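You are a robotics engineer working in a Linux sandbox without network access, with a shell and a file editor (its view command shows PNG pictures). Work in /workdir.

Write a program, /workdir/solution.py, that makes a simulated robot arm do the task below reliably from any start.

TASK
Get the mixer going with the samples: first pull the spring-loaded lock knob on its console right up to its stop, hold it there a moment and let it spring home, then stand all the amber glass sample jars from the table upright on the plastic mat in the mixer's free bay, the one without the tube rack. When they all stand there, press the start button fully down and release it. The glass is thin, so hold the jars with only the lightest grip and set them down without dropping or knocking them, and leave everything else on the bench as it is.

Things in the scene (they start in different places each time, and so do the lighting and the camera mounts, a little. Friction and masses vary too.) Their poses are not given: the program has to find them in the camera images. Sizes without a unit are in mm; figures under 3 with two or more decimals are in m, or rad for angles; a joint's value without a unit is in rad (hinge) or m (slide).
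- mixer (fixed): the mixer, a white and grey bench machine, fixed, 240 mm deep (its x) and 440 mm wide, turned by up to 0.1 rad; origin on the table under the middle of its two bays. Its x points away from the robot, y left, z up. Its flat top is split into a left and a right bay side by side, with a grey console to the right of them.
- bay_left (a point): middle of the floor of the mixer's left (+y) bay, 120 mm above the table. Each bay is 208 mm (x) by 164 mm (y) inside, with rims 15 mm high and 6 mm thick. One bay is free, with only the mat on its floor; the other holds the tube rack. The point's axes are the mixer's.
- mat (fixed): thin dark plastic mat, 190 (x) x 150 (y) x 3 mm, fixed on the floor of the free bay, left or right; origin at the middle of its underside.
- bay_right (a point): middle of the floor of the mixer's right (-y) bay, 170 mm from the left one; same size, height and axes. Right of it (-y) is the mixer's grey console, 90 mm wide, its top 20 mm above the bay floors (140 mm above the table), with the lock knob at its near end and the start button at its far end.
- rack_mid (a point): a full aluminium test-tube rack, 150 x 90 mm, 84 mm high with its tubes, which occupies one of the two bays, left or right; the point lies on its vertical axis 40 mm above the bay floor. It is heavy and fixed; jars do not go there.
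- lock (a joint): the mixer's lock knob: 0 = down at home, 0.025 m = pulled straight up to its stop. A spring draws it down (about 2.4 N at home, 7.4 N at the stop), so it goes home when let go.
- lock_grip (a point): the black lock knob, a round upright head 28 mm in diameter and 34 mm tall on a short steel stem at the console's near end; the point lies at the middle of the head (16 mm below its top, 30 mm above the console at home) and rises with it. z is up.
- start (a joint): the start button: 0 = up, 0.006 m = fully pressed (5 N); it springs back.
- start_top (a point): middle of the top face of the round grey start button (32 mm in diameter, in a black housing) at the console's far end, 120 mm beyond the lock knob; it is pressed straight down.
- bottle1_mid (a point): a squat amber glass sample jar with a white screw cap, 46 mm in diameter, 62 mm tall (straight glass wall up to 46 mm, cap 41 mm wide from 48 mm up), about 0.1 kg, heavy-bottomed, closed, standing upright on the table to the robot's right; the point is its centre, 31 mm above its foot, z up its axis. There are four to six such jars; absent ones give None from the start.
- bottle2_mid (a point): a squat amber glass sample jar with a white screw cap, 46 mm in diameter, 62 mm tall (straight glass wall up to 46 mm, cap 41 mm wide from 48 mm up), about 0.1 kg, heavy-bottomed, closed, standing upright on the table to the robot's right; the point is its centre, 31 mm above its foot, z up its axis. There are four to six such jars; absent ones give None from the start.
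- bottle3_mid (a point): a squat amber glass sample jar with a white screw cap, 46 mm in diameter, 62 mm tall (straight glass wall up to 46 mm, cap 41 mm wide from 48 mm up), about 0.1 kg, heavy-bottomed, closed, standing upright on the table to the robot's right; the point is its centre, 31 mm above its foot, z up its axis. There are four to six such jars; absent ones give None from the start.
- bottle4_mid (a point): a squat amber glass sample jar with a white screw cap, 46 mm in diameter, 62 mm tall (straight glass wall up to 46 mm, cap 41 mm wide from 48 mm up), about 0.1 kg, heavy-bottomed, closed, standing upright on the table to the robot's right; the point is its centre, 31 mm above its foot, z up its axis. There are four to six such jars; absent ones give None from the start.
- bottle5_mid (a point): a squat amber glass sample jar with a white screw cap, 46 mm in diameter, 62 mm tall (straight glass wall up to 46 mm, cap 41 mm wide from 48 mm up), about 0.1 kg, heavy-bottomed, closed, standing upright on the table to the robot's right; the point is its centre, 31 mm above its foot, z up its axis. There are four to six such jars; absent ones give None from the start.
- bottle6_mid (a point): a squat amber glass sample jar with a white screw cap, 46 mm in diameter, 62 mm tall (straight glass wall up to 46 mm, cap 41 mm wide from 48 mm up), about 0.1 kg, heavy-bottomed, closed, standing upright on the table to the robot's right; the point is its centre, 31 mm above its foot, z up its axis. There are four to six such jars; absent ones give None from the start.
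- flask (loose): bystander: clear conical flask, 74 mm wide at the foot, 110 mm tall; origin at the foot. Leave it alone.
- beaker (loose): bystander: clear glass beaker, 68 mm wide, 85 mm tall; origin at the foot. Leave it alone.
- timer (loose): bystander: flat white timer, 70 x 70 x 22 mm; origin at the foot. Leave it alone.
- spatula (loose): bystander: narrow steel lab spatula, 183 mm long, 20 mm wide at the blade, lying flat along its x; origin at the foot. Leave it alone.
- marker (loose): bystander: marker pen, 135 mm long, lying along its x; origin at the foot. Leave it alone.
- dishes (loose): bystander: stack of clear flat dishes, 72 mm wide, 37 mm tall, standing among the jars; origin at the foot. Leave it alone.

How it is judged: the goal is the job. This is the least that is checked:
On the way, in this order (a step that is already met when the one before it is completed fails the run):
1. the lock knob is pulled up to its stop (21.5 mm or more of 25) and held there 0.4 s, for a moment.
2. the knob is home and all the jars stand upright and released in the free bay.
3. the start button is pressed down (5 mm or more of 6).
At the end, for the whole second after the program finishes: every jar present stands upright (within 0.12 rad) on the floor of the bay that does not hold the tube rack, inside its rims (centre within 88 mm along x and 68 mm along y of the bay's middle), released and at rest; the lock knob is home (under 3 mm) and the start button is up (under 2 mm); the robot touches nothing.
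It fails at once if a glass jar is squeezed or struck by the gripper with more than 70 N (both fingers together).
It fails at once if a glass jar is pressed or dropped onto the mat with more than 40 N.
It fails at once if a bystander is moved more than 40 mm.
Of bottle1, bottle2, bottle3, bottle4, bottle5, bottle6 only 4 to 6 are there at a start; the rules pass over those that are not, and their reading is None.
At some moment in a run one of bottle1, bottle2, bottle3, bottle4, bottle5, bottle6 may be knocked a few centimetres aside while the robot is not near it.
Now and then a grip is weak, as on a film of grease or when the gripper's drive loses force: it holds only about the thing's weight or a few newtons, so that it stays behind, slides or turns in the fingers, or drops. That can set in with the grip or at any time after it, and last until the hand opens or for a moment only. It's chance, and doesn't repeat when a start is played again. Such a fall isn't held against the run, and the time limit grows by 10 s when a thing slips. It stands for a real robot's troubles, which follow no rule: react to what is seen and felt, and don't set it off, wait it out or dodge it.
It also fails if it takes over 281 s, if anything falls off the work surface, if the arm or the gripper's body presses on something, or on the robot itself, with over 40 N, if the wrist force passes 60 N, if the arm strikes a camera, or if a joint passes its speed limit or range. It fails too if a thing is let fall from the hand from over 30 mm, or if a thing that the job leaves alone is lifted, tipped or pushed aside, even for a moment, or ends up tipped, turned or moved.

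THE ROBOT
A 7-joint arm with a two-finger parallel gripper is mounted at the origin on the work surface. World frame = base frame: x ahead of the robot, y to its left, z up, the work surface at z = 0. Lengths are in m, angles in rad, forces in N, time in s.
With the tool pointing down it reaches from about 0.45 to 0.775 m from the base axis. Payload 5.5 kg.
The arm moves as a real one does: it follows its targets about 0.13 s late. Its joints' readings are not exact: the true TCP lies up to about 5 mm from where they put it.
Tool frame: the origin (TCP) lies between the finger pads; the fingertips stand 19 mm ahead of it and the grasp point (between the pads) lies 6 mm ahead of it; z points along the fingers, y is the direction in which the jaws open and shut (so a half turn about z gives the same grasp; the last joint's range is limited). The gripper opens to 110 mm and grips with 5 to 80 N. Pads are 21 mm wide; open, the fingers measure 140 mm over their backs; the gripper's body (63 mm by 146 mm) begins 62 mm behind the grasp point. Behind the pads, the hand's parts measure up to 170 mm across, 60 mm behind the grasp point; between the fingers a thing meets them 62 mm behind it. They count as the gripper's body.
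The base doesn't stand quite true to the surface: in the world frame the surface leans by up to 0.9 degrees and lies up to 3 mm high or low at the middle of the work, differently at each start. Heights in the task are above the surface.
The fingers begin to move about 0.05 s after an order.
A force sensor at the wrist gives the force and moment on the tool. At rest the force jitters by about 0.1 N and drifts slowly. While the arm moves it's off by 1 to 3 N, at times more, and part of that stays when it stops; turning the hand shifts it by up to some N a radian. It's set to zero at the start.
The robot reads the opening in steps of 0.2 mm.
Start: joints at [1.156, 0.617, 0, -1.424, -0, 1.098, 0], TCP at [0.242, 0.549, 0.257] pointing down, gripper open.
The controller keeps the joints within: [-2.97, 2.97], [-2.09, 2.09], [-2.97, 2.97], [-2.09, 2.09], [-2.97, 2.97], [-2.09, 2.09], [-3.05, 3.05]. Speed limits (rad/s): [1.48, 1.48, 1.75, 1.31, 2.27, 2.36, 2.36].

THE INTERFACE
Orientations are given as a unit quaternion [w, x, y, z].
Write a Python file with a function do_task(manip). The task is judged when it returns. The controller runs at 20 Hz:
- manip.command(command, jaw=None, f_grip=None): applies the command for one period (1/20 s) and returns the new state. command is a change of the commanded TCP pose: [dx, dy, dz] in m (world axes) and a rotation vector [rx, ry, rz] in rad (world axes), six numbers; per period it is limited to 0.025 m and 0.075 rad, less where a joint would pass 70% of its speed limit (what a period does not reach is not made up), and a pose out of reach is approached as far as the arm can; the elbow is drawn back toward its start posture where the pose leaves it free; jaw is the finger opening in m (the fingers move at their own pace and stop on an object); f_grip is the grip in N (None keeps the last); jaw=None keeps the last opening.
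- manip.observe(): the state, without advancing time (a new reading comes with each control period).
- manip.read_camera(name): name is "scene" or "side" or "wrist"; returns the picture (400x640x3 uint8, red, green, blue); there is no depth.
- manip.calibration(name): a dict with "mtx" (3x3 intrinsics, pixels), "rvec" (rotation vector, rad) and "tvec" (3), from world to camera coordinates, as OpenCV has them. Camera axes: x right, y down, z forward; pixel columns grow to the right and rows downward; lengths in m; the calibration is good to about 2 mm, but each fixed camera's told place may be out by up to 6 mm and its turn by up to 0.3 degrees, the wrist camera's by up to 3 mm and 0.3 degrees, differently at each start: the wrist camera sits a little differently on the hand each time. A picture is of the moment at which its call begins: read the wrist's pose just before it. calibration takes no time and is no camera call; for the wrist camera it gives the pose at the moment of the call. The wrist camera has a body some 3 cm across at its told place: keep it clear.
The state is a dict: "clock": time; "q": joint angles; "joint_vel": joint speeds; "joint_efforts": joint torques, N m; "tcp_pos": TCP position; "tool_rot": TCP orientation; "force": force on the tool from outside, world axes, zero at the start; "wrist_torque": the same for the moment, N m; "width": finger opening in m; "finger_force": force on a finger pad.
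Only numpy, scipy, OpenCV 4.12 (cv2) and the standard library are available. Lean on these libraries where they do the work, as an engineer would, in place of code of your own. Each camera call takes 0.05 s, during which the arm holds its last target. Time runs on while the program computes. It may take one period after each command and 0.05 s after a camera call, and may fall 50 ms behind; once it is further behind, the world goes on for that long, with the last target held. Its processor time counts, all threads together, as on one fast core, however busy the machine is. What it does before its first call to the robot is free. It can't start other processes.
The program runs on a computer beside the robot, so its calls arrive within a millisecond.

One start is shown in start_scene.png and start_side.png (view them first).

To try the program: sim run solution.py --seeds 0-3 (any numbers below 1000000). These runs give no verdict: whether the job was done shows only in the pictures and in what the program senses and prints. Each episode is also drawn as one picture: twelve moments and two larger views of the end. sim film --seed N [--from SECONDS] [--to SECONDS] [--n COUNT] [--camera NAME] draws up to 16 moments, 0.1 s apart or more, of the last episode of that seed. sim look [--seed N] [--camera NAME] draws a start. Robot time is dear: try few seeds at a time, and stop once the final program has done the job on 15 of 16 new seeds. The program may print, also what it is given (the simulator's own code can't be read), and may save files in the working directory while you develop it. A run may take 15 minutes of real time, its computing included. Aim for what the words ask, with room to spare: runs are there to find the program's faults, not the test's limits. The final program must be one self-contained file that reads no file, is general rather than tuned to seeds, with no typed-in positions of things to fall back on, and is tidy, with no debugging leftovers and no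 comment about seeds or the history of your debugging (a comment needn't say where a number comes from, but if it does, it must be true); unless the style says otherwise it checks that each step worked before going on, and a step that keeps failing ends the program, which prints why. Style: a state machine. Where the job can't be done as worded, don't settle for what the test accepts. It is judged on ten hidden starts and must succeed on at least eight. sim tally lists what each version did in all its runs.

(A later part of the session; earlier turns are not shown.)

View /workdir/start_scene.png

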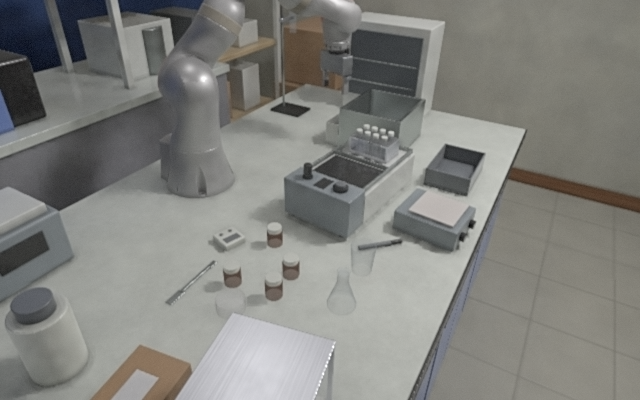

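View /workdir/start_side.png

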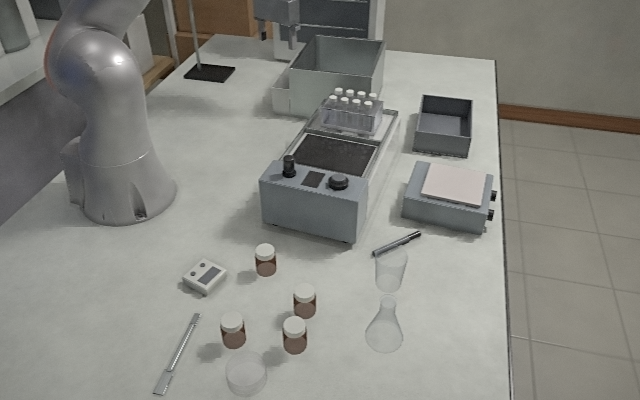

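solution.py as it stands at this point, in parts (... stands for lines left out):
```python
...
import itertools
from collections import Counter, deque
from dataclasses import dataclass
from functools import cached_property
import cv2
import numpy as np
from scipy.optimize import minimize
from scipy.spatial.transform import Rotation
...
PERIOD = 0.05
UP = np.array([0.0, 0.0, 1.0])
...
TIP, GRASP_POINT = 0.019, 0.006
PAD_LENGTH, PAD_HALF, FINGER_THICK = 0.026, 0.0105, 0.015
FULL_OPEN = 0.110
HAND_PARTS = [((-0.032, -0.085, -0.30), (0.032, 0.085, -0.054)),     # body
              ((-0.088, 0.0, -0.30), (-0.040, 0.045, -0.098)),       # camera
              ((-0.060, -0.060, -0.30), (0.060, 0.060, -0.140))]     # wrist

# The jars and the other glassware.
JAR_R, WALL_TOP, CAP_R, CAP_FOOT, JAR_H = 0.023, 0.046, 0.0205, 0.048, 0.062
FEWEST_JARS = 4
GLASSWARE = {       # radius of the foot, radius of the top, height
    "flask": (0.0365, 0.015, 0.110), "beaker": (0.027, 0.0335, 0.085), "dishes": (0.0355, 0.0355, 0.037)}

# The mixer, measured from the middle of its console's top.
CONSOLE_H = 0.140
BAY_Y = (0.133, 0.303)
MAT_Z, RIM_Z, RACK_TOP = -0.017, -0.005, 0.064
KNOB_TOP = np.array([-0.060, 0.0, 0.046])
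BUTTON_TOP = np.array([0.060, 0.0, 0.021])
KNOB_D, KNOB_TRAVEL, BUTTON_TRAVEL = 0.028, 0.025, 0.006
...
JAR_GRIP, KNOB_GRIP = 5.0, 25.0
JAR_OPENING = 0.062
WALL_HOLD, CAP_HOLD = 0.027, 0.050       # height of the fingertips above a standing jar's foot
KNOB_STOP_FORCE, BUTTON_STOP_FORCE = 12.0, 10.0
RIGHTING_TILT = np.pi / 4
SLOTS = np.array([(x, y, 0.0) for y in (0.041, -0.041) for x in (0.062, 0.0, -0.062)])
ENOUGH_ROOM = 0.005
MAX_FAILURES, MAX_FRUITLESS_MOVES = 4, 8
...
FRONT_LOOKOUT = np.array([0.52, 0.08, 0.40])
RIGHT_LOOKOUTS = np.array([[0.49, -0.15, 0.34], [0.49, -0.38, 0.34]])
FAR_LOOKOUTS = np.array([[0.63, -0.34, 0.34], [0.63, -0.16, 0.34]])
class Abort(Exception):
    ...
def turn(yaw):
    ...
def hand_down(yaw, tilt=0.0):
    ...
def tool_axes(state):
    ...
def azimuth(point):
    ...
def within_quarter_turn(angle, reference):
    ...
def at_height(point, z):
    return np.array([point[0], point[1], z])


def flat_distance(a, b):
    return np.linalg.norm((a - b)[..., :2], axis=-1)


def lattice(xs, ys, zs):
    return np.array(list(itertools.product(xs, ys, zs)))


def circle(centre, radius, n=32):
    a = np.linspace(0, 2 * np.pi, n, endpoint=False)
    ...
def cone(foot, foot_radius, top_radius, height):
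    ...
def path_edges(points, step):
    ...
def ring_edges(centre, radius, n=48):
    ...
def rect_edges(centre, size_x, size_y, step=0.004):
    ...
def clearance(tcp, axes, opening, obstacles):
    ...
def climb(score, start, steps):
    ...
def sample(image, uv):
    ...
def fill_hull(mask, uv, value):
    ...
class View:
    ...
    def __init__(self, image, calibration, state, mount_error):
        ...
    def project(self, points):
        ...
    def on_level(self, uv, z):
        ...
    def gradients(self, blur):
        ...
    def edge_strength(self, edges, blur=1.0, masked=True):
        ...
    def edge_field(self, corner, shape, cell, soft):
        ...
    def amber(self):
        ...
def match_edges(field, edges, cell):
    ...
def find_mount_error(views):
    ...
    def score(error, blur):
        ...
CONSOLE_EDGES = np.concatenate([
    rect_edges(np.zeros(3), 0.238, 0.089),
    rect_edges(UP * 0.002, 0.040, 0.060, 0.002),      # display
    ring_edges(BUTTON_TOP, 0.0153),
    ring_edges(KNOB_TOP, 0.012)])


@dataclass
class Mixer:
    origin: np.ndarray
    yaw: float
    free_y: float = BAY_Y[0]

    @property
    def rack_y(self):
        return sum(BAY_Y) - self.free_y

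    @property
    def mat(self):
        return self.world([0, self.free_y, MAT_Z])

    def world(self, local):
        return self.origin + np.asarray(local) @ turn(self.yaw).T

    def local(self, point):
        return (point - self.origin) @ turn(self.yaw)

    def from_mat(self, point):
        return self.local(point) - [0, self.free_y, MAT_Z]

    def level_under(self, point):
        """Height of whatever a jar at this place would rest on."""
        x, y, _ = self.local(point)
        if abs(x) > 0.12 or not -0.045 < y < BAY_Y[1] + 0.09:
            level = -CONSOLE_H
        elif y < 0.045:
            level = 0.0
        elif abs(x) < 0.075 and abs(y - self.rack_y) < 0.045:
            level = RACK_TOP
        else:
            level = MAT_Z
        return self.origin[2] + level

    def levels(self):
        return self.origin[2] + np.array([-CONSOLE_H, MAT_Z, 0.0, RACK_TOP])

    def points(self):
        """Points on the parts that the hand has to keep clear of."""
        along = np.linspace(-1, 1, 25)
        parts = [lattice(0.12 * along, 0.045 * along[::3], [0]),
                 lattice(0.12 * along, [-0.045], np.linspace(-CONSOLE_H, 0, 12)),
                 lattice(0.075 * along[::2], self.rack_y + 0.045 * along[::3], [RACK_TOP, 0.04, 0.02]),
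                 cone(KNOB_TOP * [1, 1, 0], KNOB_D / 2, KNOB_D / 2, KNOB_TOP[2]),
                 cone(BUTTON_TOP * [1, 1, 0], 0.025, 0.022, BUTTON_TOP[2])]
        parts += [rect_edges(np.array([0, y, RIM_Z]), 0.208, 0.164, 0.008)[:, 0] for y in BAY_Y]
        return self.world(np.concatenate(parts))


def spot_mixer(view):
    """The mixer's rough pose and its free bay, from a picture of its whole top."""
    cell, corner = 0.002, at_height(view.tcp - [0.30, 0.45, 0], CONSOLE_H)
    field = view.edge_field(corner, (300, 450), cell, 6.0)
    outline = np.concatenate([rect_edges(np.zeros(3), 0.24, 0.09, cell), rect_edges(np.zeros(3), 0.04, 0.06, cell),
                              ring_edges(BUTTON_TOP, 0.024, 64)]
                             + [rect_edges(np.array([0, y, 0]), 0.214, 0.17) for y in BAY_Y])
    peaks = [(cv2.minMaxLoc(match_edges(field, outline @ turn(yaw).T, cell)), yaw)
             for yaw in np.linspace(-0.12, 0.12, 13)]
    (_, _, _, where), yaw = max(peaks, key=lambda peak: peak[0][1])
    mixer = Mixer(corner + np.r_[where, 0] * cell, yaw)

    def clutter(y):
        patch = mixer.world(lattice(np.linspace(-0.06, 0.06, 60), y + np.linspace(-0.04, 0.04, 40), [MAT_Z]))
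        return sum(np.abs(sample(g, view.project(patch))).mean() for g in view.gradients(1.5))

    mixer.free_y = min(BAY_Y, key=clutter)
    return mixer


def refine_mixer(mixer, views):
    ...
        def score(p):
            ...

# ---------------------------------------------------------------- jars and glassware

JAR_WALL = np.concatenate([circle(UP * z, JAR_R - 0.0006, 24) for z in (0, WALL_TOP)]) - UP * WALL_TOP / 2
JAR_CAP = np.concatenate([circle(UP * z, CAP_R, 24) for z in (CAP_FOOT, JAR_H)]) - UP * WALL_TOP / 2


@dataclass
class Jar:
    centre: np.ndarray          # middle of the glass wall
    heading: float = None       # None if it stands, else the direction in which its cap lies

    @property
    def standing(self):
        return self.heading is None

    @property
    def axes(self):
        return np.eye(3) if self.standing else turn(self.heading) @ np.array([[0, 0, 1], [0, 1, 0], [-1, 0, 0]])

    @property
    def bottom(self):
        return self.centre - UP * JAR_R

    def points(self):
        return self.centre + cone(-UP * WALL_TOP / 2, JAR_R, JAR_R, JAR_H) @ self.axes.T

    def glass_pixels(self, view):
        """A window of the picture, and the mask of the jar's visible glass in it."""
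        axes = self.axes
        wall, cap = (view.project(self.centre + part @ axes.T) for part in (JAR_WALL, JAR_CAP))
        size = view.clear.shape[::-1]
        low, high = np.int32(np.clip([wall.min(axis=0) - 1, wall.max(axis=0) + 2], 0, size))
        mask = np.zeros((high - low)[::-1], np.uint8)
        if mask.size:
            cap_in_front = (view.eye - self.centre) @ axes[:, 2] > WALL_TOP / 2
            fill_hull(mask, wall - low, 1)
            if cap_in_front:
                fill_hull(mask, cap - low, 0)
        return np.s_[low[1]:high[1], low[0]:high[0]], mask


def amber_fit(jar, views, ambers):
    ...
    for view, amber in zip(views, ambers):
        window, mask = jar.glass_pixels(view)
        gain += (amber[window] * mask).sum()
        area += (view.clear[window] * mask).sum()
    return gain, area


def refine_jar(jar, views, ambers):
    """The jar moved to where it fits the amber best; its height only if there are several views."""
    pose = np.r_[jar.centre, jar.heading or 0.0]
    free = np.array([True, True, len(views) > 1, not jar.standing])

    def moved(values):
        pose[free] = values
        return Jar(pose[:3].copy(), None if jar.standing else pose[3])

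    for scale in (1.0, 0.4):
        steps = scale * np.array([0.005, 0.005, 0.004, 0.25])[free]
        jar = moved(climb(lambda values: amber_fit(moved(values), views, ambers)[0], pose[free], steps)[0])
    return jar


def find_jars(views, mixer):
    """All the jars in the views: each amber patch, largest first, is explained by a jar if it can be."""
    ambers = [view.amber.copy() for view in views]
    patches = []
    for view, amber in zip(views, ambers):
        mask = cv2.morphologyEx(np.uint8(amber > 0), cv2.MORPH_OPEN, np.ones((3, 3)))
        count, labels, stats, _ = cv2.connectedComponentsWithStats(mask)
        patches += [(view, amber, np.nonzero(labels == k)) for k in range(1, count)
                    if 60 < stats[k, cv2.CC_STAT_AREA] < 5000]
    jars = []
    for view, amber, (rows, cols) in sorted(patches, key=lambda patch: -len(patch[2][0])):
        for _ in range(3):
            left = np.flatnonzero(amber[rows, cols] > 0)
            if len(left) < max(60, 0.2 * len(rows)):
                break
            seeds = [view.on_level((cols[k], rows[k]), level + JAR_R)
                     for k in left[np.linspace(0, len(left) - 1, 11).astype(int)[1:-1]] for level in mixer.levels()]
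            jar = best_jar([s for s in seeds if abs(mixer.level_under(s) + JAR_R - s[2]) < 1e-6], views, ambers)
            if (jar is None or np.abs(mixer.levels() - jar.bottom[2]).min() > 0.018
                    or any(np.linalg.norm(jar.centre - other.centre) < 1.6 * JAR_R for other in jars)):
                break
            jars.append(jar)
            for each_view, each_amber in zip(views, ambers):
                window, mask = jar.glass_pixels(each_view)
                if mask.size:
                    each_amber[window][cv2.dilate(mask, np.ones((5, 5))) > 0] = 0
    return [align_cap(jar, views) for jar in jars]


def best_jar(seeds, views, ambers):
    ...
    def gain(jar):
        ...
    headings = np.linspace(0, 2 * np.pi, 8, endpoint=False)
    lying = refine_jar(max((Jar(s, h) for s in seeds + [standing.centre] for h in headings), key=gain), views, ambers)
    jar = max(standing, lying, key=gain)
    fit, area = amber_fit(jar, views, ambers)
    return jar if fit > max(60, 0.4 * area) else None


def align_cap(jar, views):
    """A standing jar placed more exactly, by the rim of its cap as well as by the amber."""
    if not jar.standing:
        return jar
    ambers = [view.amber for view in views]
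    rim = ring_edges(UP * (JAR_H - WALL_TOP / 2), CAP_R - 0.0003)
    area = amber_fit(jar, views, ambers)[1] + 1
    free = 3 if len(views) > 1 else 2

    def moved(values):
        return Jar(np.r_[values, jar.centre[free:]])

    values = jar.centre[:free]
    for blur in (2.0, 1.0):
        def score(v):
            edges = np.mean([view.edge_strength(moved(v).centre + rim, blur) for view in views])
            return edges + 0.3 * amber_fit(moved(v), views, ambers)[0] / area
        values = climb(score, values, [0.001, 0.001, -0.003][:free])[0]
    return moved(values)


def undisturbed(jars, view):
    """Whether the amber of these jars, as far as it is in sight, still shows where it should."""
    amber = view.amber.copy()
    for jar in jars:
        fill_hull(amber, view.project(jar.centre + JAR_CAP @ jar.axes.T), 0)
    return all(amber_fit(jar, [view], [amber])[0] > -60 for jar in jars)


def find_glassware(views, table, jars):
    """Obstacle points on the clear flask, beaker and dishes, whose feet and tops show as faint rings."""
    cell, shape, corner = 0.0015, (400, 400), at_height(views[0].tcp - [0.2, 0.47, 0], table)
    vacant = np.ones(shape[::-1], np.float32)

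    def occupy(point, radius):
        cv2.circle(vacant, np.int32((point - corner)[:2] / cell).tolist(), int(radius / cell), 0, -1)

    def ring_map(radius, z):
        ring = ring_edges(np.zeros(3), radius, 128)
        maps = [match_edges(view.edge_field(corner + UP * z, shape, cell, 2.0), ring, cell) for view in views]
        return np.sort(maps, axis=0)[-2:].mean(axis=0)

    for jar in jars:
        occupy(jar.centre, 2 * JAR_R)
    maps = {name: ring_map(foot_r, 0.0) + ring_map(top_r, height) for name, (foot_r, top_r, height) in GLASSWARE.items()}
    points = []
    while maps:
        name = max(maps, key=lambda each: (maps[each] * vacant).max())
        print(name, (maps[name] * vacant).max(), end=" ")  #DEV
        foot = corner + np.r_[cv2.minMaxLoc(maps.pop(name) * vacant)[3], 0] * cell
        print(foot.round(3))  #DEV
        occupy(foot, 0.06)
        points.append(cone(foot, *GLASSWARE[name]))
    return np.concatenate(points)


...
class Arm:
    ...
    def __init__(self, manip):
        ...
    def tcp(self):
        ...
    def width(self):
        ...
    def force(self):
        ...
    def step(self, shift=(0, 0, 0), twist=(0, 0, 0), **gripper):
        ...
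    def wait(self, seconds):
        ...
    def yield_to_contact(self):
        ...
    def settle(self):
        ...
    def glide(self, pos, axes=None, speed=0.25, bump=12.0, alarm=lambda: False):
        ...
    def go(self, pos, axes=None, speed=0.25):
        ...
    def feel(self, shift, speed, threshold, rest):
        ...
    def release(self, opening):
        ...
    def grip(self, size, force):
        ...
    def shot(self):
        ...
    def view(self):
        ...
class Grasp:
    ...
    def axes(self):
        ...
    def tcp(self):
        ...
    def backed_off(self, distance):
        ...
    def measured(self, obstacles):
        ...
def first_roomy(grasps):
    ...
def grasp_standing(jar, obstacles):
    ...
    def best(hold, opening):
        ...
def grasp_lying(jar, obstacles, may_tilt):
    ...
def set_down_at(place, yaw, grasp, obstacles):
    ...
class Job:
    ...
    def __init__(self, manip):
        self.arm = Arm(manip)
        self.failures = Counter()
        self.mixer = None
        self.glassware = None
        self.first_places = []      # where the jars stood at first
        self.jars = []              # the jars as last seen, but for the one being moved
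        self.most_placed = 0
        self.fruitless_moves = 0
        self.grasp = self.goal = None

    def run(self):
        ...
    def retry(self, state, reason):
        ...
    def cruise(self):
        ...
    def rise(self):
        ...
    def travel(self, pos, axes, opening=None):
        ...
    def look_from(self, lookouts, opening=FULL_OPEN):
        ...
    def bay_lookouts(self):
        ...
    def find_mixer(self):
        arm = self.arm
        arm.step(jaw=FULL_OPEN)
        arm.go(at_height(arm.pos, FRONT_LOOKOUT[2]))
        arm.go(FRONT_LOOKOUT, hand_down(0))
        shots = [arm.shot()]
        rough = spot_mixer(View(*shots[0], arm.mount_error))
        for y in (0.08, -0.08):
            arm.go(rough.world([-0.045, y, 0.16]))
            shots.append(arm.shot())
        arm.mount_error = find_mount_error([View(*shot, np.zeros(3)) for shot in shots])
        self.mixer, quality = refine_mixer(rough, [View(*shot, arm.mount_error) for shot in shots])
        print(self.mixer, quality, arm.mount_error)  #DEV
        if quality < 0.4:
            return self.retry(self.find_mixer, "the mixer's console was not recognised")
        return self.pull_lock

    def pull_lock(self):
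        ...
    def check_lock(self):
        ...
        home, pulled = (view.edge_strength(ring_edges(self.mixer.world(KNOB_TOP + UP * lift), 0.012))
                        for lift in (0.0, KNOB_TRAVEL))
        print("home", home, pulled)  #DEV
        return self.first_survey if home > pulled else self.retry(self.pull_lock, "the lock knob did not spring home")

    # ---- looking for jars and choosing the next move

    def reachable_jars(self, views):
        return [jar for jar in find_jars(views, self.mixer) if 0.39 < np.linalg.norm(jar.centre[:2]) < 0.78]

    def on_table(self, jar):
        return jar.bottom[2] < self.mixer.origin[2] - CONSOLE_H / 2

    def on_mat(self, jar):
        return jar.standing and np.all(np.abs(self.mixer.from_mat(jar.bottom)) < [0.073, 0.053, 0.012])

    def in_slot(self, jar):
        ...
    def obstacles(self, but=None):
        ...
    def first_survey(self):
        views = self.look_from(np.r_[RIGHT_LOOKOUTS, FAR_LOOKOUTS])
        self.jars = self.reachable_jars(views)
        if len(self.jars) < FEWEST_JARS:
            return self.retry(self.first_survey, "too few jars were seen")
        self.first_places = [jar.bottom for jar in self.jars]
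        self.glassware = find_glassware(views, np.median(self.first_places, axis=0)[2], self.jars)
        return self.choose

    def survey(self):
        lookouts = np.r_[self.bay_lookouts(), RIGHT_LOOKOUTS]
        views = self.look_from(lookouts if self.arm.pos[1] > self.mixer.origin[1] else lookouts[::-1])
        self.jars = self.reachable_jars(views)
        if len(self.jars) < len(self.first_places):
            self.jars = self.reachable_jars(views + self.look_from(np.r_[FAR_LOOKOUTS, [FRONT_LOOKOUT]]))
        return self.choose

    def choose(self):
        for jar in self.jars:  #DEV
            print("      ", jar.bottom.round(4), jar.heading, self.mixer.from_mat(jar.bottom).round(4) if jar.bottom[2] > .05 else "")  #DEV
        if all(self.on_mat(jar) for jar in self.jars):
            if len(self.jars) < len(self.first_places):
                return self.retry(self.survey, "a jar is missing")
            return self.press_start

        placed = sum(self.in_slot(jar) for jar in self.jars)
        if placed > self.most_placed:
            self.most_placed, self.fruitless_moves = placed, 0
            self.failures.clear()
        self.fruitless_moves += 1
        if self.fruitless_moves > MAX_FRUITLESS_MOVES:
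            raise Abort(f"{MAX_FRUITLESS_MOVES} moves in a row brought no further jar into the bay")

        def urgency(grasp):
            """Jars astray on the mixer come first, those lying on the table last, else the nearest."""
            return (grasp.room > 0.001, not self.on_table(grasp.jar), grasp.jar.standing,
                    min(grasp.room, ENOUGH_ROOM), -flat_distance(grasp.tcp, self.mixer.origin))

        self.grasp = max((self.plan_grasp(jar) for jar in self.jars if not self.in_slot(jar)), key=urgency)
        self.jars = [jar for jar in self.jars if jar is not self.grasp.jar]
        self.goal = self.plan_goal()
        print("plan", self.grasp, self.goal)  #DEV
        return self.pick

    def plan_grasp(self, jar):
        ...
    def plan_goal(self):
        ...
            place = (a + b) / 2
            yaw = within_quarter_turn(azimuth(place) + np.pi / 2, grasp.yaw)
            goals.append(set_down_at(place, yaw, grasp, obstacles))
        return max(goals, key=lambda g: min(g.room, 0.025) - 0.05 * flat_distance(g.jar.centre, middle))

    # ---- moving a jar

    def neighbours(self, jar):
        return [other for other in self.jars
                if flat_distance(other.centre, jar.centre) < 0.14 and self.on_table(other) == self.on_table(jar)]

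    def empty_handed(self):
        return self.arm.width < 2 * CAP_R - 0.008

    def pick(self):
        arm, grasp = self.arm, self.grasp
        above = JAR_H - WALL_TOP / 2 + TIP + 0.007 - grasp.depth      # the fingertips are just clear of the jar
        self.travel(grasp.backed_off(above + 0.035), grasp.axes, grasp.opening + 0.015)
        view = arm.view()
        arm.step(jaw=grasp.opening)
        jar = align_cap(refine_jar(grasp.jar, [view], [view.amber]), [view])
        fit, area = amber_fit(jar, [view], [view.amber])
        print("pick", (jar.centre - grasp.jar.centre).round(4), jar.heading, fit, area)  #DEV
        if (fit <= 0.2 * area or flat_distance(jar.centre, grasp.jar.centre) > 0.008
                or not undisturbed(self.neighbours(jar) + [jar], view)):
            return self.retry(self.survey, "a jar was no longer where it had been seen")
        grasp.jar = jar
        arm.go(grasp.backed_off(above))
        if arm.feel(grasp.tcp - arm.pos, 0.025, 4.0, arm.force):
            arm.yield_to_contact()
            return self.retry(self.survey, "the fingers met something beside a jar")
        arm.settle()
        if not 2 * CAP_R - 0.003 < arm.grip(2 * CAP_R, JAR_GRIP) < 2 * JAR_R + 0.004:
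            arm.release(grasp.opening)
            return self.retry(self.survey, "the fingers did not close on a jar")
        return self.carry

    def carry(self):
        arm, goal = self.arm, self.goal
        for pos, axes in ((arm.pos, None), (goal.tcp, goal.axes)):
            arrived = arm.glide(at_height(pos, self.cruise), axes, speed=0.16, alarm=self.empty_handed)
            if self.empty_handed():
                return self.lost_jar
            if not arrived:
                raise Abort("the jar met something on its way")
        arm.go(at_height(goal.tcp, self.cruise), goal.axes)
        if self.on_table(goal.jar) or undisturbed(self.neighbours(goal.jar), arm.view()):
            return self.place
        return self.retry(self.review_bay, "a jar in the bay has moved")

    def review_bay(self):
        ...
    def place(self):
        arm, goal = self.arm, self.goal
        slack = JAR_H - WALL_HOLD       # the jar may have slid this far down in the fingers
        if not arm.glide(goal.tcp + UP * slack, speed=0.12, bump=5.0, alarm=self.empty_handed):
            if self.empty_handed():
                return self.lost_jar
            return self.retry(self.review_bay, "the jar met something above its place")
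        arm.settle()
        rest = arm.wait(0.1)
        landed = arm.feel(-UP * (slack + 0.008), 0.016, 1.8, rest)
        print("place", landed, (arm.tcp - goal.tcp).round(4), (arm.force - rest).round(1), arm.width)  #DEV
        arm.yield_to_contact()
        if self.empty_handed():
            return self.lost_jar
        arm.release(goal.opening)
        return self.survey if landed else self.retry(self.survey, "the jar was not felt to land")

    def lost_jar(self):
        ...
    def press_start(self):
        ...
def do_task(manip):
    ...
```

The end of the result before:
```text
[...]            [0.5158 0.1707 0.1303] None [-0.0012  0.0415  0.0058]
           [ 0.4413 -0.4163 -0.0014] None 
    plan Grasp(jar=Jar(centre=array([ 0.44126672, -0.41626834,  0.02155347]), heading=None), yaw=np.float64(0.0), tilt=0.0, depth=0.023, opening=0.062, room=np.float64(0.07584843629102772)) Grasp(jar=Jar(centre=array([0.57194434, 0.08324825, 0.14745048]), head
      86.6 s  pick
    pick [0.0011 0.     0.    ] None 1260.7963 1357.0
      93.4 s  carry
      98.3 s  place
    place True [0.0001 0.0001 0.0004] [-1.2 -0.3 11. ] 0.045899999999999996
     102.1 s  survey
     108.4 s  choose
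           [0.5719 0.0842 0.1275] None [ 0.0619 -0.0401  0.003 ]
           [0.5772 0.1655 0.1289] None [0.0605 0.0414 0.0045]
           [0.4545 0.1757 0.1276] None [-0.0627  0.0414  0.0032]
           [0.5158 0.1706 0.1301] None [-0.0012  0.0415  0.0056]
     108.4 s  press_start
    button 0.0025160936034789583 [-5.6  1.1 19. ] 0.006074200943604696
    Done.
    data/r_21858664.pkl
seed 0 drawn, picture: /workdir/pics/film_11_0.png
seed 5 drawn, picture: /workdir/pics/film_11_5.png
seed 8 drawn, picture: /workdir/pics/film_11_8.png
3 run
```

```bash
cd /workdir; cat > dev/ov.py <<'E'
import sys;sys.path.insert(0,'.')
from solution import *
import pickle
d=pickle.load(open(sys.argv[1],'rb'));m=Mixer(*d['mixer'])
vs=[View(*s,d['mount']) for s in d['shots'] if float(sys.argv[2])<=s[2]['clock']<=float(sys.argv[3])]
js=find_jars(vs,m)
for j in js: print(j.bottom.round(4),j.heading,amber_fit(j,vs,[v.amber for v in vs]))
T=[]
for v in vs[:4]:
    im=np.uint8(v.image[...,::-1]).copy();a=cv2.cvtColor(np.uint8(v.amber*127+128),cv2.COLOR_GRAY2BGR)
    for j in js:
        for part in (JAR_WALL,JAR_CAP): cv2.polylines(a,[cv2.convexHull(np.int32(v.project(j.centre+part@j.axes.T)+.5))],True,(0,0,255))
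    T.append(np.hstack([im,a])[:340])
cv2.imwrite(sys.argv[4],np.vstack(T))
E
python3 dev/ov.py data/r_21854236.pkl 82.7 89.5 a.png; python3 dev/ov.py data/r_21866091.pkl 93.1 100 b.png
```

View /workdir/a.png

View /workdir/b.png

```text
[0.5971 0.3617 0.1282] None (np.float32(1834.4939), np.float32(1860.0))
[0.5345 0.3949 0.0366] None (np.float32(539.758), np.float32(821.0))
[ 0.4909 -0.4451 -0.005 ] None (np.float32(1089.7775), np.float32(1340.0))
[ 0.5532 -0.352   0.0025] None (np.float32(574.65283), np.float32(928.0))
[0.57   0.4098 0.0259] None (np.float32(614.1099), np.float32(930.0))
[0.4406 0.3702 0.1224] None (np.float32(1895.4624), np.float32(1904.0))
[ 0.5001 -0.4288  0.0021] None (np.float32(1140.6848), np.float32(1335.0))
```

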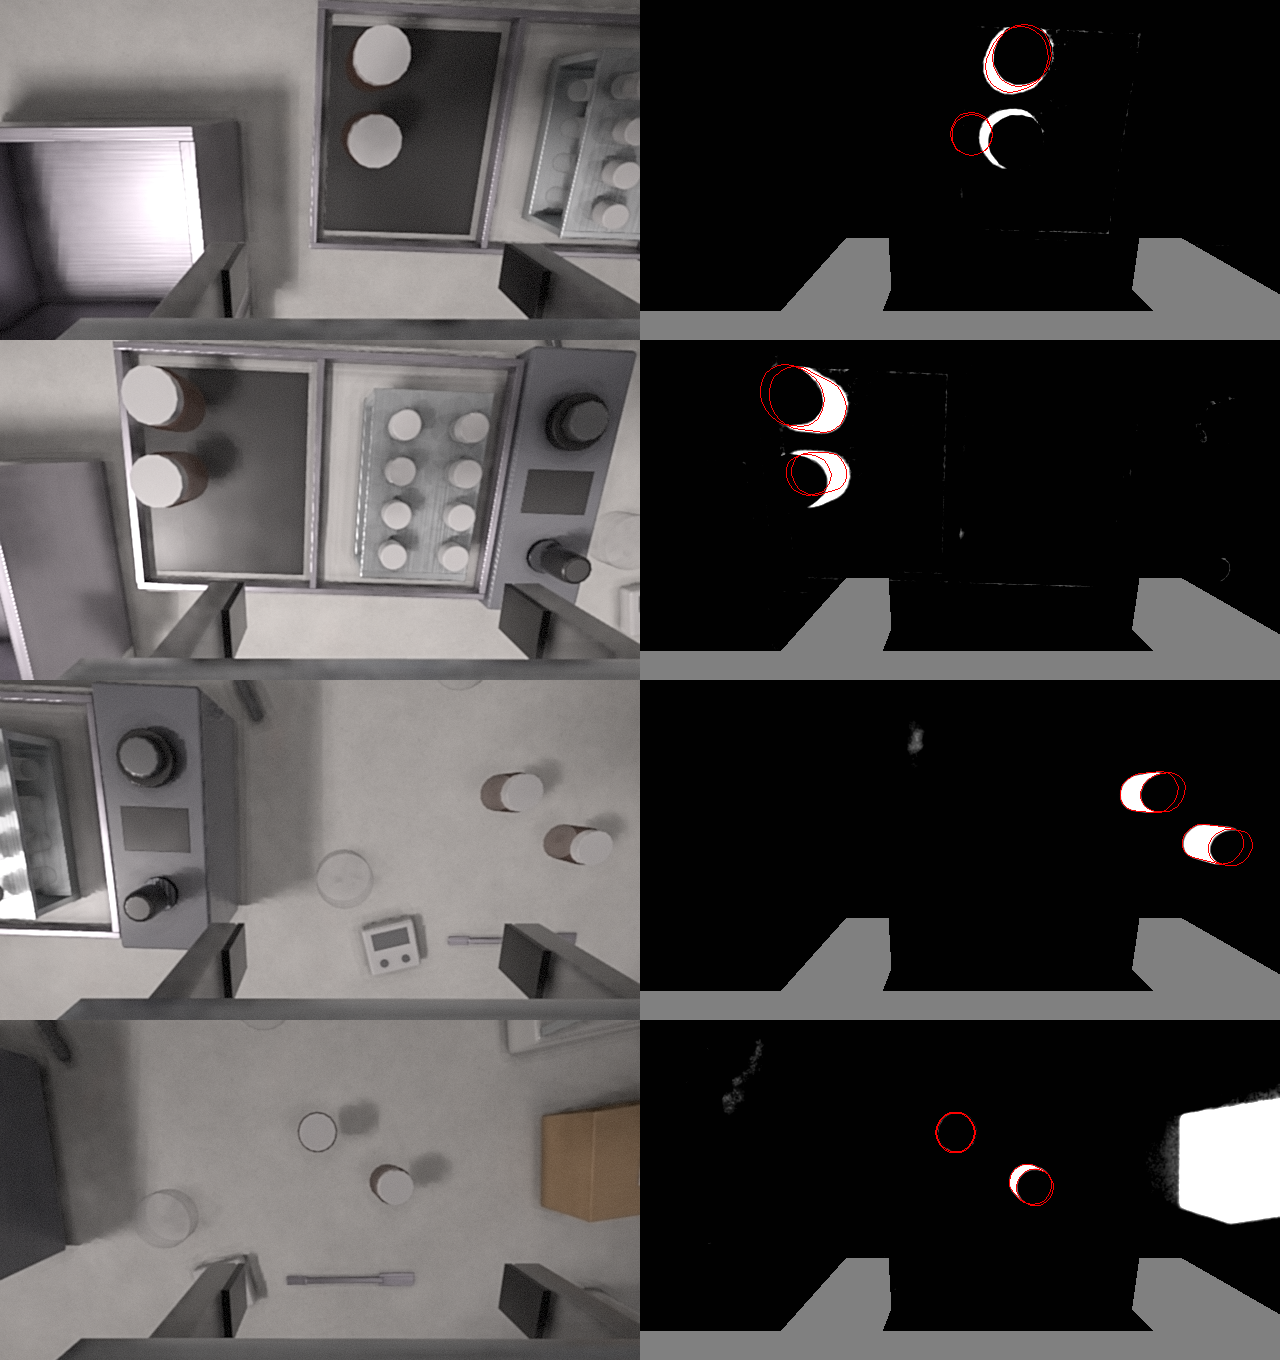

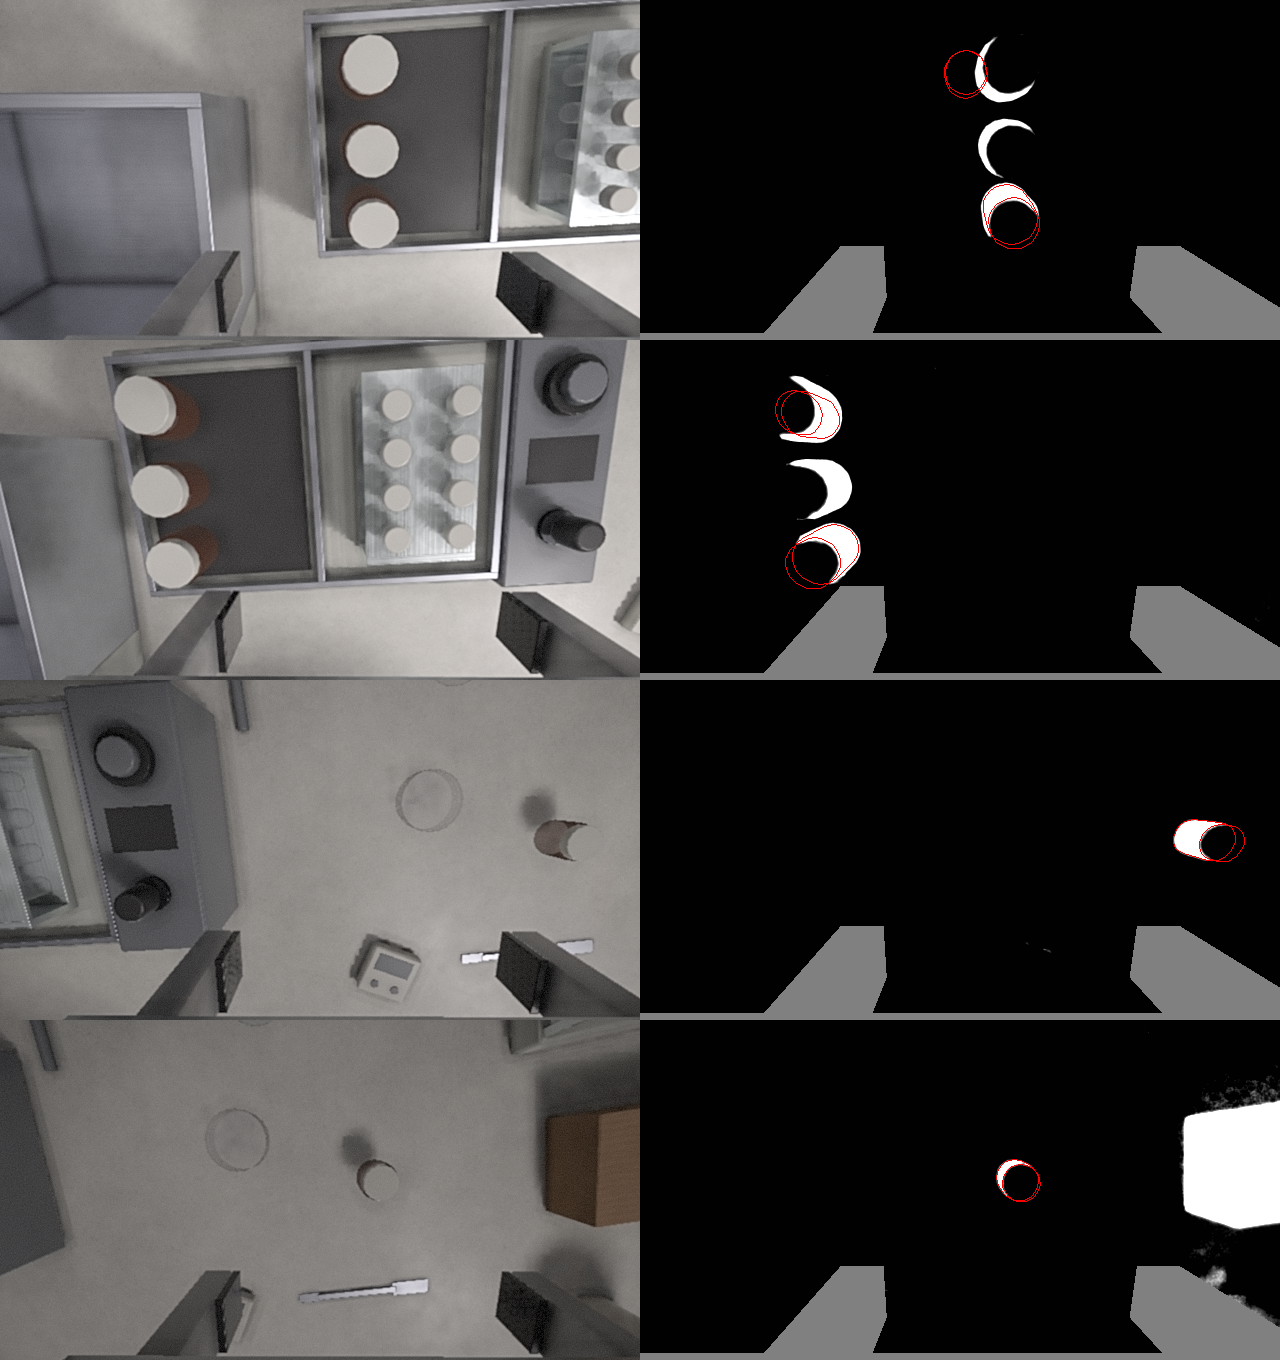

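```bash
cd /workdir; python3 - <<'E'
s=open('solution.py').read()
def rep(a,b):
    global s
    assert s.count(a)==1,a
    s=s.replace(a,b)
i=s.index("def find_jars"); j=s.index("def align_cap")
s=s[:i]+'''def jar_near(point, views, ambers, mixer):
    """The standing or lying jar near point that fits the amber best, and its fit; (None, 0) if none does."""
    level = point[2] - JAR_R
    span = np.linspace(-0.027, 0.027, 7)
    centres = [c for c in point + lattice(span, span, [0]) if abs(mixer.level_under(c) - level) < 1e-6]
    in_sight = [k for k, view in enumerate(views) if centres and not mixer.hides(np.mean(centres, axis=0), view.eye)]
    if not in_sight:
        return None, 0.0
    views, ambers = [views[k] for k in in_sight], [ambers[k] for k in in_sight]

    def gain(jar):
        return amber_fit(jar, views, ambers)[0]

    headings = np.linspace(0, 2 * np.pi, 8, endpoint=False)
    central = sorted(centres, key=lambda c: flat_distance(c, point))[:9]
    starts = max((Jar(c) for c in centres), key=gain), max((Jar(c, h) for c in central for h in headings), key=gain)
    fits = [(None, 0.0)]
    for start in starts:
        jar = refine_jar(start, views, ambers)
        fit, area = amber_fit(jar, views, ambers)
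        rests = abs(jar.bottom[2] - level) < 0.018 and mixer.level_under(jar.centre) < level + 0.02
        if rests and fit > max(150, 0.4 * area):
            fits.append((jar, fit))
    return max(fits, key=lambda pair: pair[1])


def find_jars(views, mixer):
    """All the jars in the views: each amber patch, largest first, is explained by jars if it can be."""
    ambers = [view.amber.copy() for view in views]
    patches = []
    for view, amber in zip(views, ambers):
        mask = cv2.morphologyEx(np.uint8(amber > 0.3), cv2.MORPH_OPEN, np.ones((3, 3)))
        count, labels, stats, _ = cv2.connectedComponentsWithStats(mask)
        patches += [(view, amber, np.argwhere(labels == k)) for k in range(1, count)
                    if 120 < stats[k, cv2.CC_STAT_AREA] < 9000]
    jars = []
    for view, amber, patch in sorted(patches, key=lambda each: -len(each[2])):
        while len(left := patch[amber[tuple(patch.T)] > 0]) > 120:
            # A patch may be several jars, so the search starts from its thickest part.
            solid = np.zeros(amber.shape, np.uint8)
            solid[tuple(left.T)] = 1
            pixel = cv2.minMaxLoc(cv2.distanceTransform(solid, cv2.DIST_L2, 3))[3]
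            jar, _ = max((jar_near(view.on_level(pixel, level + JAR_R), views, ambers, mixer)
                          for level in mixer.levels()), key=lambda pair: pair[1])
            if jar is None or any(np.linalg.norm(jar.centre - other.centre) < 1.6 * JAR_R for other in jars):
                break
            jars.append(jar)
            for each_view, each_amber in zip(views, ambers):
                window, mask = jar.glass_pixels(each_view, margin=4)
                if mask.size:
                    each_amber[window][cv2.dilate(mask, np.ones((7, 7))) > 0] = 0
    return [align_cap(jar, views) for jar in jars]


'''+s[j:]
rep("def glass_pixels(self, view):","def glass_pixels(self, view, margin=1):")
rep("[wall.min(axis=0) - 1, wall.max(axis=0) + 2]","[wall.min(axis=0) - margin, wall.max(axis=0) + margin + 1]")
rep('''    def levels(self):''','''    def hides(self, point, eye):
        """Whether the mixer stands between the eye and the point."""
        return any(self.level_under(p) > p[2] for p in np.linspace(point, eye, 25))

    def levels(self):''')
rep('''    values = jar.centre[:free]
    for blur in (2.0, 1.0):
        def score(v):
            edges = np.mean([view.edge_strength(moved(v).centre + rim, blur) for view in views])
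            return edges + 0.3 * amber_fit(moved(v), views, ambers)[0] / area
        values = climb(score, values, [0.001, 0.001, -0.003][:free])[0]
    return moved(values)
''','''    def score(values):
        edges = sum(view.edge_strength(moved(values).centre + rim) for view in views)
        return edges + 0.5 * amber_fit(moved(values), views, ambers)[0] / area

    starts = [jar.centre - UP * drop for drop in (0.0, 0.004, 0.008)] if free == 3 else [jar.centre[:2]]
    return moved(max((climb(score, start, [0.001, 0.001, 0.002][:free]) for start in starts), key=lambda r: r[1])[0])
''')
open('solution.py','w').write(s)
E
cat > dev/replay.py <<'E'
import sys;sys.path.insert(0,'.')
from solution import *
import pickle,time
np.set_printoptions(precision=0,suppress=True,linewidth=200)
for f in sys.argv[1:]:
    d=pickle.load(open(f,'rb'));m=Mixer(*d['mixer']);print(f)
    groups=[[]]
    for s in d['shots'][4:]:
        if s[2]['tcp_pos'][2]>.315 and s[2]['width']>.1: groups[-1].append(s)
        elif groups[-1]: groups.append([])
    for g in groups:
        if len(g)<4: continue
        vs=[View(*s,d['mount']) for s in g[:4]];t=time.process_time();js=find_jars(vs,m);t=time.process_time()-t
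        js.sort(key=lambda j:round(j.centre[1],1)+j.centre[0]*.1)
        print('%5.0f %.1fs %d'%(g[0][2]['clock'],t,len(js)),' '.join('%s%s%.1f'%(j.bottom*1e3,'' if j.standing else 'L%.1f/'%j.heading,np.divide(*amber_fit(j,vs,[v.amber for v in vs]))) for j in js))
E
ls data/r_* | xargs -P4 -n1 sh -c 'python3 dev/replay.py $0 > $0.txt'; cat data/*.txt; rm data/*.txt
```

```text
data/r_21799767.pkl
   22 5.1s 10 [ 469. -710.   17.]L4.7/1.0 [ 527. -696.    8.]L3.7/1.0 [ 555. -654.    5.]L3.4/1.0 [ 566. -719.    1.]L4.4/0.9 [ 504. -441.    5.]0.8 [ 565. -357.    3.]0.7 [ 424. -343.    6.]0.7 [ 565. -252.    2.]0.7 [ 440. -164.    5.]0.7 [ 440. -248.    5.]0.7
   48 3.5s 6 [ 504. -440.    5.]0.8 [ 565. -357.    3.]0.7 [ 424. -343.    6.]0.8 [ 566. -252.    3.]0.8 [ 441. -248.    5.]0.8 [455. 188. 126.]1.0
   66 3.5s 6 [ 504. -440.    5.]0.8 [ 565. -357.    3.]0.7 [ 424. -343.    6.]0.8 [ 566. -252.    2.]0.8 [ 441. -248.    5.]0.8 [455. 188. 126.]1.0
   90 4.0s 6 [ 504. -440.    5.]0.8 [ 565. -357.    3.]0.7 [ 424. -343.    6.]0.8 [ 566. -252.    3.]0.8 [463. 107. 127.]1.0 [454. 202. 126.]0.9
  117 3.7s 6 [ 504. -440.    5.]0.8 [ 565. -357.    2.]0.7 [ 566. -252.    3.]0.8 [463. 107. 127.]1.0 [454. 202. 126.]0.9 [517. 194. 125.]1.0
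  147 4.3s 6 [ 504. -440.    5.]0.8 [ 566. -252.    2.]0.8 [463. 107. 127.]1.0 [525. 113. 126.]1.0 [454. 202. 126.]0.9 [516. 208. 125.]1.0
  173 4.2s 6 [ 566. -252.    3.]0.8 [463. 107. 127.]1.0 [525. 113. 126.]1.0 [454. 202. 126.]0.9 [516. 209. 125.]1.0 [579. 201. 124.]1.0
  198 5.1s 6 [463. 107. 127.]1.0 [525. 113. 126.]1.0 [587. 119. 125.]1.0 [454. 202. 126.]0.9 [516. 209. 125.]1.0 [578. 209. 124.]1.0
data/r_21854236.pkl
   19 3.8s 4 [ 492. -445.   -5.]0.7 [ 553. -354.   -5.]0.6 [ 429. -248.   -4.]0.7 [ 554. -163.   -2.]0.6
   41 2.9s 4 [ 492. -444.   -4.]0.7 [ 552. -352.    1.]0.6 [ 429. -248.   -3.]0.7 [597. 362. 127.]1.0
   64 2.2s 4 [ 491. -444.   -5.]0.8 [ 552. -352.    0.]0.6 [613. 325. 127.]1.0 [535. 364. 127.]1.0
   85 2.3s 4 [ 491. -445.   -5.]0.8 [ 553. -352.   -1.]0.6 [535. 365. 127.]1.0 [597. 362. 127.]1.0
data/r_21858664.pkl
   19 4.6s 4 [ 505. -425.   -1.]0.8 [ 438. -342.    1.]0.8 [ 422. -161.    3.]0.8 [ 555. -170.    2.]0.8
   40 2.9s 4 [ 505. -425.   -0.]0.9 [ 438. -342.    0.]0.8 [ 423. -161.    3.]0.6 [577. 166. 128.]0.9
   61 2.2s 4 [ 442. -416.   -1.]0.9 [ 439. -341.    0.]0.8 [516. 171. 129.]0.9 [577. 166. 128.]0.9
   83 2.2s 4 [ 442. -416.   -1.]0.8 [455. 176. 127.]0.8 [516. 171. 130.]1.0 [577. 166. 128.]0.9
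  104 2.8s 4 [572.  84. 127.]1.0 [455. 176. 127.]0.8 [516. 171. 130.]1.0 [577. 166. 128.]0.6
data/r_21866091.pkl
   19 5.0s 4 [ 500. -429.   -0.]0.8 [ 433. -345.    1.]0.8 [ 430. -194.   -1.]0.7 [ 556. -165.   -4.]0.7
   42 3.5s 4 [ 501. -428.    3.]0.8 [ 433. -345.    0.]0.8 [ 431. -194.    2.]0.7 [565. 378. 121.]1.0
   65 3.3s 4 [ 500. -428.    2.]0.8 [ 433. -345.    1.]0.8 [502. 374. 122.]1.0 [565. 378. 121.]1.0
   95 2.9s 4 [ 501. -428.    2.]0.8 [441. 370. 122.]1.0 [502. 374. 122.]1.0 [565. 378. 121.]1.0
  125 2.4s 4 [569. 296. 122.]1.0 [440. 370. 122.]1.0 [502. 374. 122.]1.0 [565. 378. 121.]1.0
```

```bash
cd /workdir; python3 - <<'E'
s=open('solution.py').read()
def rep(a,b,n=1):
    global s
    assert s.count(a)==n,(a,s.count(a))
    s=s.replace(a,b)
i=s.index("    def level_under(self, point):"); j=s.index("    def points(self):\n        \"\"\"Points on the parts")
s=s[:i]+s[j:]
rep('''def spot_mixer(view):''','''@dataclass
class Bench:
    """The surfaces on which a jar can come to rest."""
    mixer: Mixer
    dishes: np.ndarray = None       # their foot, once they have been found

    def levels(self):
        return self.mixer.origin[2] + np.array([-CONSOLE_H, DISHES_H - CONSOLE_H, MAT_Z, 0.0, RACK_TOP])

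    def level_under(self, points):
        x, y, _ = self.mixer.local(points).T
        on_mixer = (np.abs(x) < 0.12) & (y > -0.045) & (y < BAY_Y[1] + 0.09)
        on_rack = (np.abs(x) < 0.075) & (np.abs(y - self.mixer.rack_y) < 0.045)
        on_dishes = self.dishes is not None and flat_distance(points, self.dishes) < DISHES_R
        table, dishes, bay, console, rack = self.levels()
        return np.select([on_rack, on_mixer & (y < 0.045), on_mixer, on_dishes], [rack, console, bay, dishes], table)

    def hides(self, point, eye):
        """Whether the mixer stands between the eye and the point."""
        ray = np.linspace(point, eye, 25)
        return np.any(self.level_under(ray) > np.maximum(ray[:, 2], self.levels()[1]))


def spot_mixer(view):''')
rep('''GLASSWARE = {''','''DISHES_R, DISHES_H = 0.0355, 0.037
GLASSWARE = {''')
rep('"dishes": (0.0355, 0.0355, 0.037)}','"dishes": (DISHES_R, DISHES_R, DISHES_H)}')
rep("def jar_near(point, views, ambers, mixer):","def jar_near(point, views, ambers, bench):")
rep('''    centres = [c for c in point + lattice(span, span, [0]) if abs(mixer.level_under(c) - level) < 1e-6]
    in_sight = [k for k, view in enumerate(views) if centres and not mixer.hides(np.mean(centres, axis=0), view.eye)]
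''','''    centres = point + lattice(span, span, [0])
    centres = centres[np.isclose(bench.level_under(centres), level) & within_reach(centres)]
    in_sight = [k for k, view in enumerate(views) if len(centres) and not bench.hides(centres.mean(axis=0), view.eye)]
''')
rep("mixer.level_under(jar.centre) < level + 0.02","bench.level_under(jar.centre) < level + 0.02")
rep("def find_jars(views, mixer):","def find_jars(views, bench):")
rep("views, ambers, mixer)\n                          for level in mixer.levels())","views, ambers, bench)\n                          for level in bench.levels())")
rep('''        patches += [(view, amber, np.argwhere(labels == k)) for k in range(1, count)
                    if 120 < stats[k, cv2.CC_STAT_AREA] < 9000]
''','''        cut_off = np.r_[labels[:, 0], labels[:, -1]]
        patches += [(view, amber, np.argwhere(labels == k)) for k in range(1, count)
                    if stats[k, cv2.CC_STAT_AREA] > 120 and k not in cut_off]
''')
rep('''                window, mask = jar.glass_pixels(each_view, margin=4)
                if mask.size:
                    each_amber[window][cv2.dilate(mask, np.ones((7, 7))) > 0] = 0
''','''                erase_glass(jar, each_view, each_amber, 3)
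''')
rep('''def refine_jar(''','''def erase_glass(jar, view, amber, margin):
    window, mask = jar.glass_pixels(view, margin + 1)
    if mask.size:
        amber[window][cv2.dilate(mask, np.ones((2 * margin + 1,) * 2)) > 0] = 0


def refine_jar(''')
i=s.index("def undisturbed"); j=s.index("def find_glassware")
s=s[:i]+'''def undisturbed(view, place, jars):
    """Whether the view shows amber round the place where the jars should be, and nowhere else."""
    amber = view.amber.copy()
    for jar in jars:
        fill_hull(amber, view.project(jar.centre + JAR_CAP @ jar.axes.T), 0)
    near = [jar for jar in jars if flat_distance(jar.centre, place) < 0.14 and abs(jar.centre[2] - place[2]) < 0.05]
    if any(amber_fit(jar, [view], [amber])[0] < -100 for jar in near):
        return False
    for jar in jars:
        erase_glass(jar, view, amber, 8)
    round_about = np.zeros(amber.shape, np.uint8)
    fill_hull(round_about, view.project(circle(place, 0.075)), 1)
    return np.count_nonzero(amber * round_about > 0.9) < 200


'''+s[j:]
rep('''    """Obstacle points on the clear flask, beaker and dishes, whose feet and tops show as faint rings."""''','''    """The feet of the clear flask, beaker and dishes, whose feet and tops show as faint rings."""''')
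rep("    points = []\n    while maps:","    feet = {}\n    while maps:")
rep("        foot = corner + np.r_[cv2.minMaxLoc(maps.pop(name) * vacant)[3], 0] * cell\n        print(foot.round(3))  #DEV\n        occupy(foot, 0.06)\n        points.append(cone(foot, *GLASSWARE[name]))\n    return np.concatenate(points)",
"        feet[name] = corner + np.r_[cv2.minMaxLoc(maps.pop(name) * vacant)[3], 0] * cell\n        print(feet[name].round(3))  #DEV\n        occupy(feet[name], 0.06)\n    return feet")
rep('''def lattice(''','''def within_reach(points):
    radius = np.linalg.norm(points[..., :2], axis=-1)
    return (radius > 0.39) & (radius < 0.775)


def lattice(''')
rep('''    def reachable_jars(self, views):
        return [jar for jar in find_jars(views, self.mixer) if 0.39 < np.linalg.norm(jar.centre[:2]) < 0.78]

''','''    def jars_in(self, views):
        """The jars in the views; those on the table are put at its height, which is known better."""
        jars = find_jars(views, self.bench)
        for jar in jars:
            if abs(jar.bottom[2] - self.table_height(jar.centre)) < 0.010:
                jar.centre[2] = self.table_height(jar.centre) + JAR_R
        return jars

    def table_height(self, point):
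        """From a plane through the places where the jars first stood, with its slope kept small."""
        middle = np.mean(self.first_places, axis=0)
        spread = self.first_places - middle
        slope = np.linalg.lstsq(np.r_[spread[:, :2], 0.15 * np.eye(2)], np.r_[spread[:, 2], 0, 0], rcond=None)[0]
        return middle[2] + slope @ (point - middle)[:2]

''')
rep('''        self.jars = self.reachable_jars(views)
        if len(self.jars) < FEWEST''','''        self.jars = find_jars(views, self.bench)
        if len(self.jars) < FEWEST''')
rep("self.reachable_jars(","self.jars_in(",3)
rep('''        self.glassware = find_glassware(views, np.median(self.first_places, axis=0)[2], self.jars)
''','''        feet = find_glassware(views, np.median(self.first_places, axis=0)[2], self.jars)
        self.glassware = np.concatenate([cone(foot, *GLASSWARE[name]) for name, foot in feet.items()])
        self.bench.dishes = feet["dishes"]
''')
rep("        self.mixer = None\n        self.glassware = None\n","        self.mixer = self.bench = None\n        self.glassware = None       # points on the flask, the beaker and the dishes\n")
rep("        return self.pull_lock\n\n","        self.bench = Bench(self.mixer)\n        return self.pull_lock\n\n")
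i=s.index("    def neighbours(self, jar):"); j=s.index("    def empty_handed")
s=s[:i]+s[j:]
rep("undisturbed(self.neighbours(jar) + [jar], view)","undisturbed(view, jar.centre, self.jars + [jar])")
rep("undisturbed(self.neighbours(goal.jar), arm.view())","undisturbed(arm.view(), goal.jar.centre, self.jars)")
rep("        landed = arm.feel(-UP * (slack + 0.008), 0.016, 1.8, rest)\n","        landed = arm.feel(-UP * (slack - 0.005), 0.02, 1.8, rest) or arm.feel(-UP * 0.014, 0.006, 1.8, rest)\n")
rep('''        print("plan", self.grasp, self.goal)  #DEV''','''        print("plan", *("%s yaw %.2f tilt %.2f depth %.3f open %.3f room %.3f |" % (g.jar.bottom.round(3), g.yaw, g.tilt, g.depth, g.opening, g.room) for g in (self.grasp, self.goal)))  #DEV''')
open('solution.py','w').write(s)
E
sed -i 's/find_jars(vs,m)/find_jars(vs,Bench(m))/' dev/replay.py dev/ov.py
python3 -m cProfile -s tottime dev/replay.py data/r_21799767.pkl | head -32
```

```text
data/r_21799767.pkl
   22 6.0s 6 [ 504. -441.    5.]0.8 [ 565. -357.    3.]0.7 [ 424. -343.    6.]0.7 [ 565. -252.    2.]0.7 [ 440. -164.    5.]0.7 [ 440. -248.    5.]0.7
   48 5.4s 6 [ 504. -440.    5.]0.8 [ 565. -357.    3.]0.7 [ 424. -343.    6.]0.8 [ 566. -252.    3.]0.8 [ 441. -248.    5.]0.8 [455. 188. 126.]1.0
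   66 5.2s 6 [ 504. -440.    5.]0.8 [ 565. -357.    3.]0.7 [ 424. -343.    6.]0.8 [ 566. -252.    2.]0.8 [ 441. -248.    5.]0.8 [455. 188. 126.]1.0
   90 6.3s 6 [ 504. -440.    5.]0.8 [ 565. -357.    3.]0.7 [ 424. -343.    6.]0.8 [ 566. -252.    3.]0.8 [463. 107. 127.]1.0 [454. 202. 126.]0.9
  117 6.0s 6 [ 504. -440.    5.]0.8 [ 565. -357.    2.]0.7 [ 566. -252.    3.]0.8 [463. 107. 127.]1.0 [454. 202. 126.]0.9 [517. 194. 125.]1.0
  147 5.6s 6 [ 504. -440.    5.]0.8 [ 566. -252.    2.]0.8 [463. 107. 127.]1.0 [525. 113. 126.]1.0 [454. 202. 126.]0.9 [516. 208. 125.]1.0
  173 5.2s 6 [ 566. -252.    3.]0.8 [463. 107. 127.]1.0 [525. 113. 126.]1.0 [454. 202. 126.]0.9 [516. 209. 125.]1.0 [579. 201. 124.]1.0
  198 5.3s 6 [463. 107. 127.]1.0 [525. 113. 126.]1.0 [587. 119. 125.]1.0 [454. 202. 126.]0.9 [516. 209. 125.]1.0 [578. 209. 124.]1.0
         8945318 function calls (8928727 primitive calls) in 46.597 seconds

   Ordered by: internal time

   ncalls  tottime  percall  cumtime  percall filename:lineno(function)
   111824    6.264    0.000   27.576    0.000 solution.py:380(glass_pixels)
   251836    5.164    0.000    5.164    0.000 solution.py:186(project)
   584977    4.552    0.000    4.552    0.000 {method 'reduce' of 'numpy.ufunc' objects}
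    27908    2.841    0.000   32.153    0.001 solution.py:395(amber_fit)
   335472    2.702    0.000    6.813    0.000 solution.py:383(<genexpr>)
   257905    2.351    0.000    2.351    0.000 _methods.py:98(_clip)
    28092    1.609    0.000    7.061    0.000 solution.py:200(edge_strength)
   146049    1.568    0.000    5.968    0.000 solution.py:163(fill_hull)
   146049    1.260    0.000    1.260    0.000 {fillConvexPoly}
   146049    1.216    0.000    1.216    0.000 {convexHull}
   173011    0.922    0.000    0.922    0.000 {built-in method numpy.zeros}
    35361    0.904    0.000    1.203    0.000 _index_tricks_impl.py:344(__getitem__)
   257905    0.851    0.000    5.194    0.000 fromnumeric.py:2241(clip)
   111824    0.762    0.000    2.280    0.000 solution.py:369(axes)
      368    0.760    0.002   35.515    0.097 _optimize.py:700(_minimize_neldermead)
   111941    0.759    0.000    2.428    0.000 fromnumeric.py:41(_wrapit)
    84276    0.703    0.000    0.703    0.000 {remap}
   290539    0.628    0.000    4.687    0.000 fromnumeric.py:51(_wrapfunc)
```

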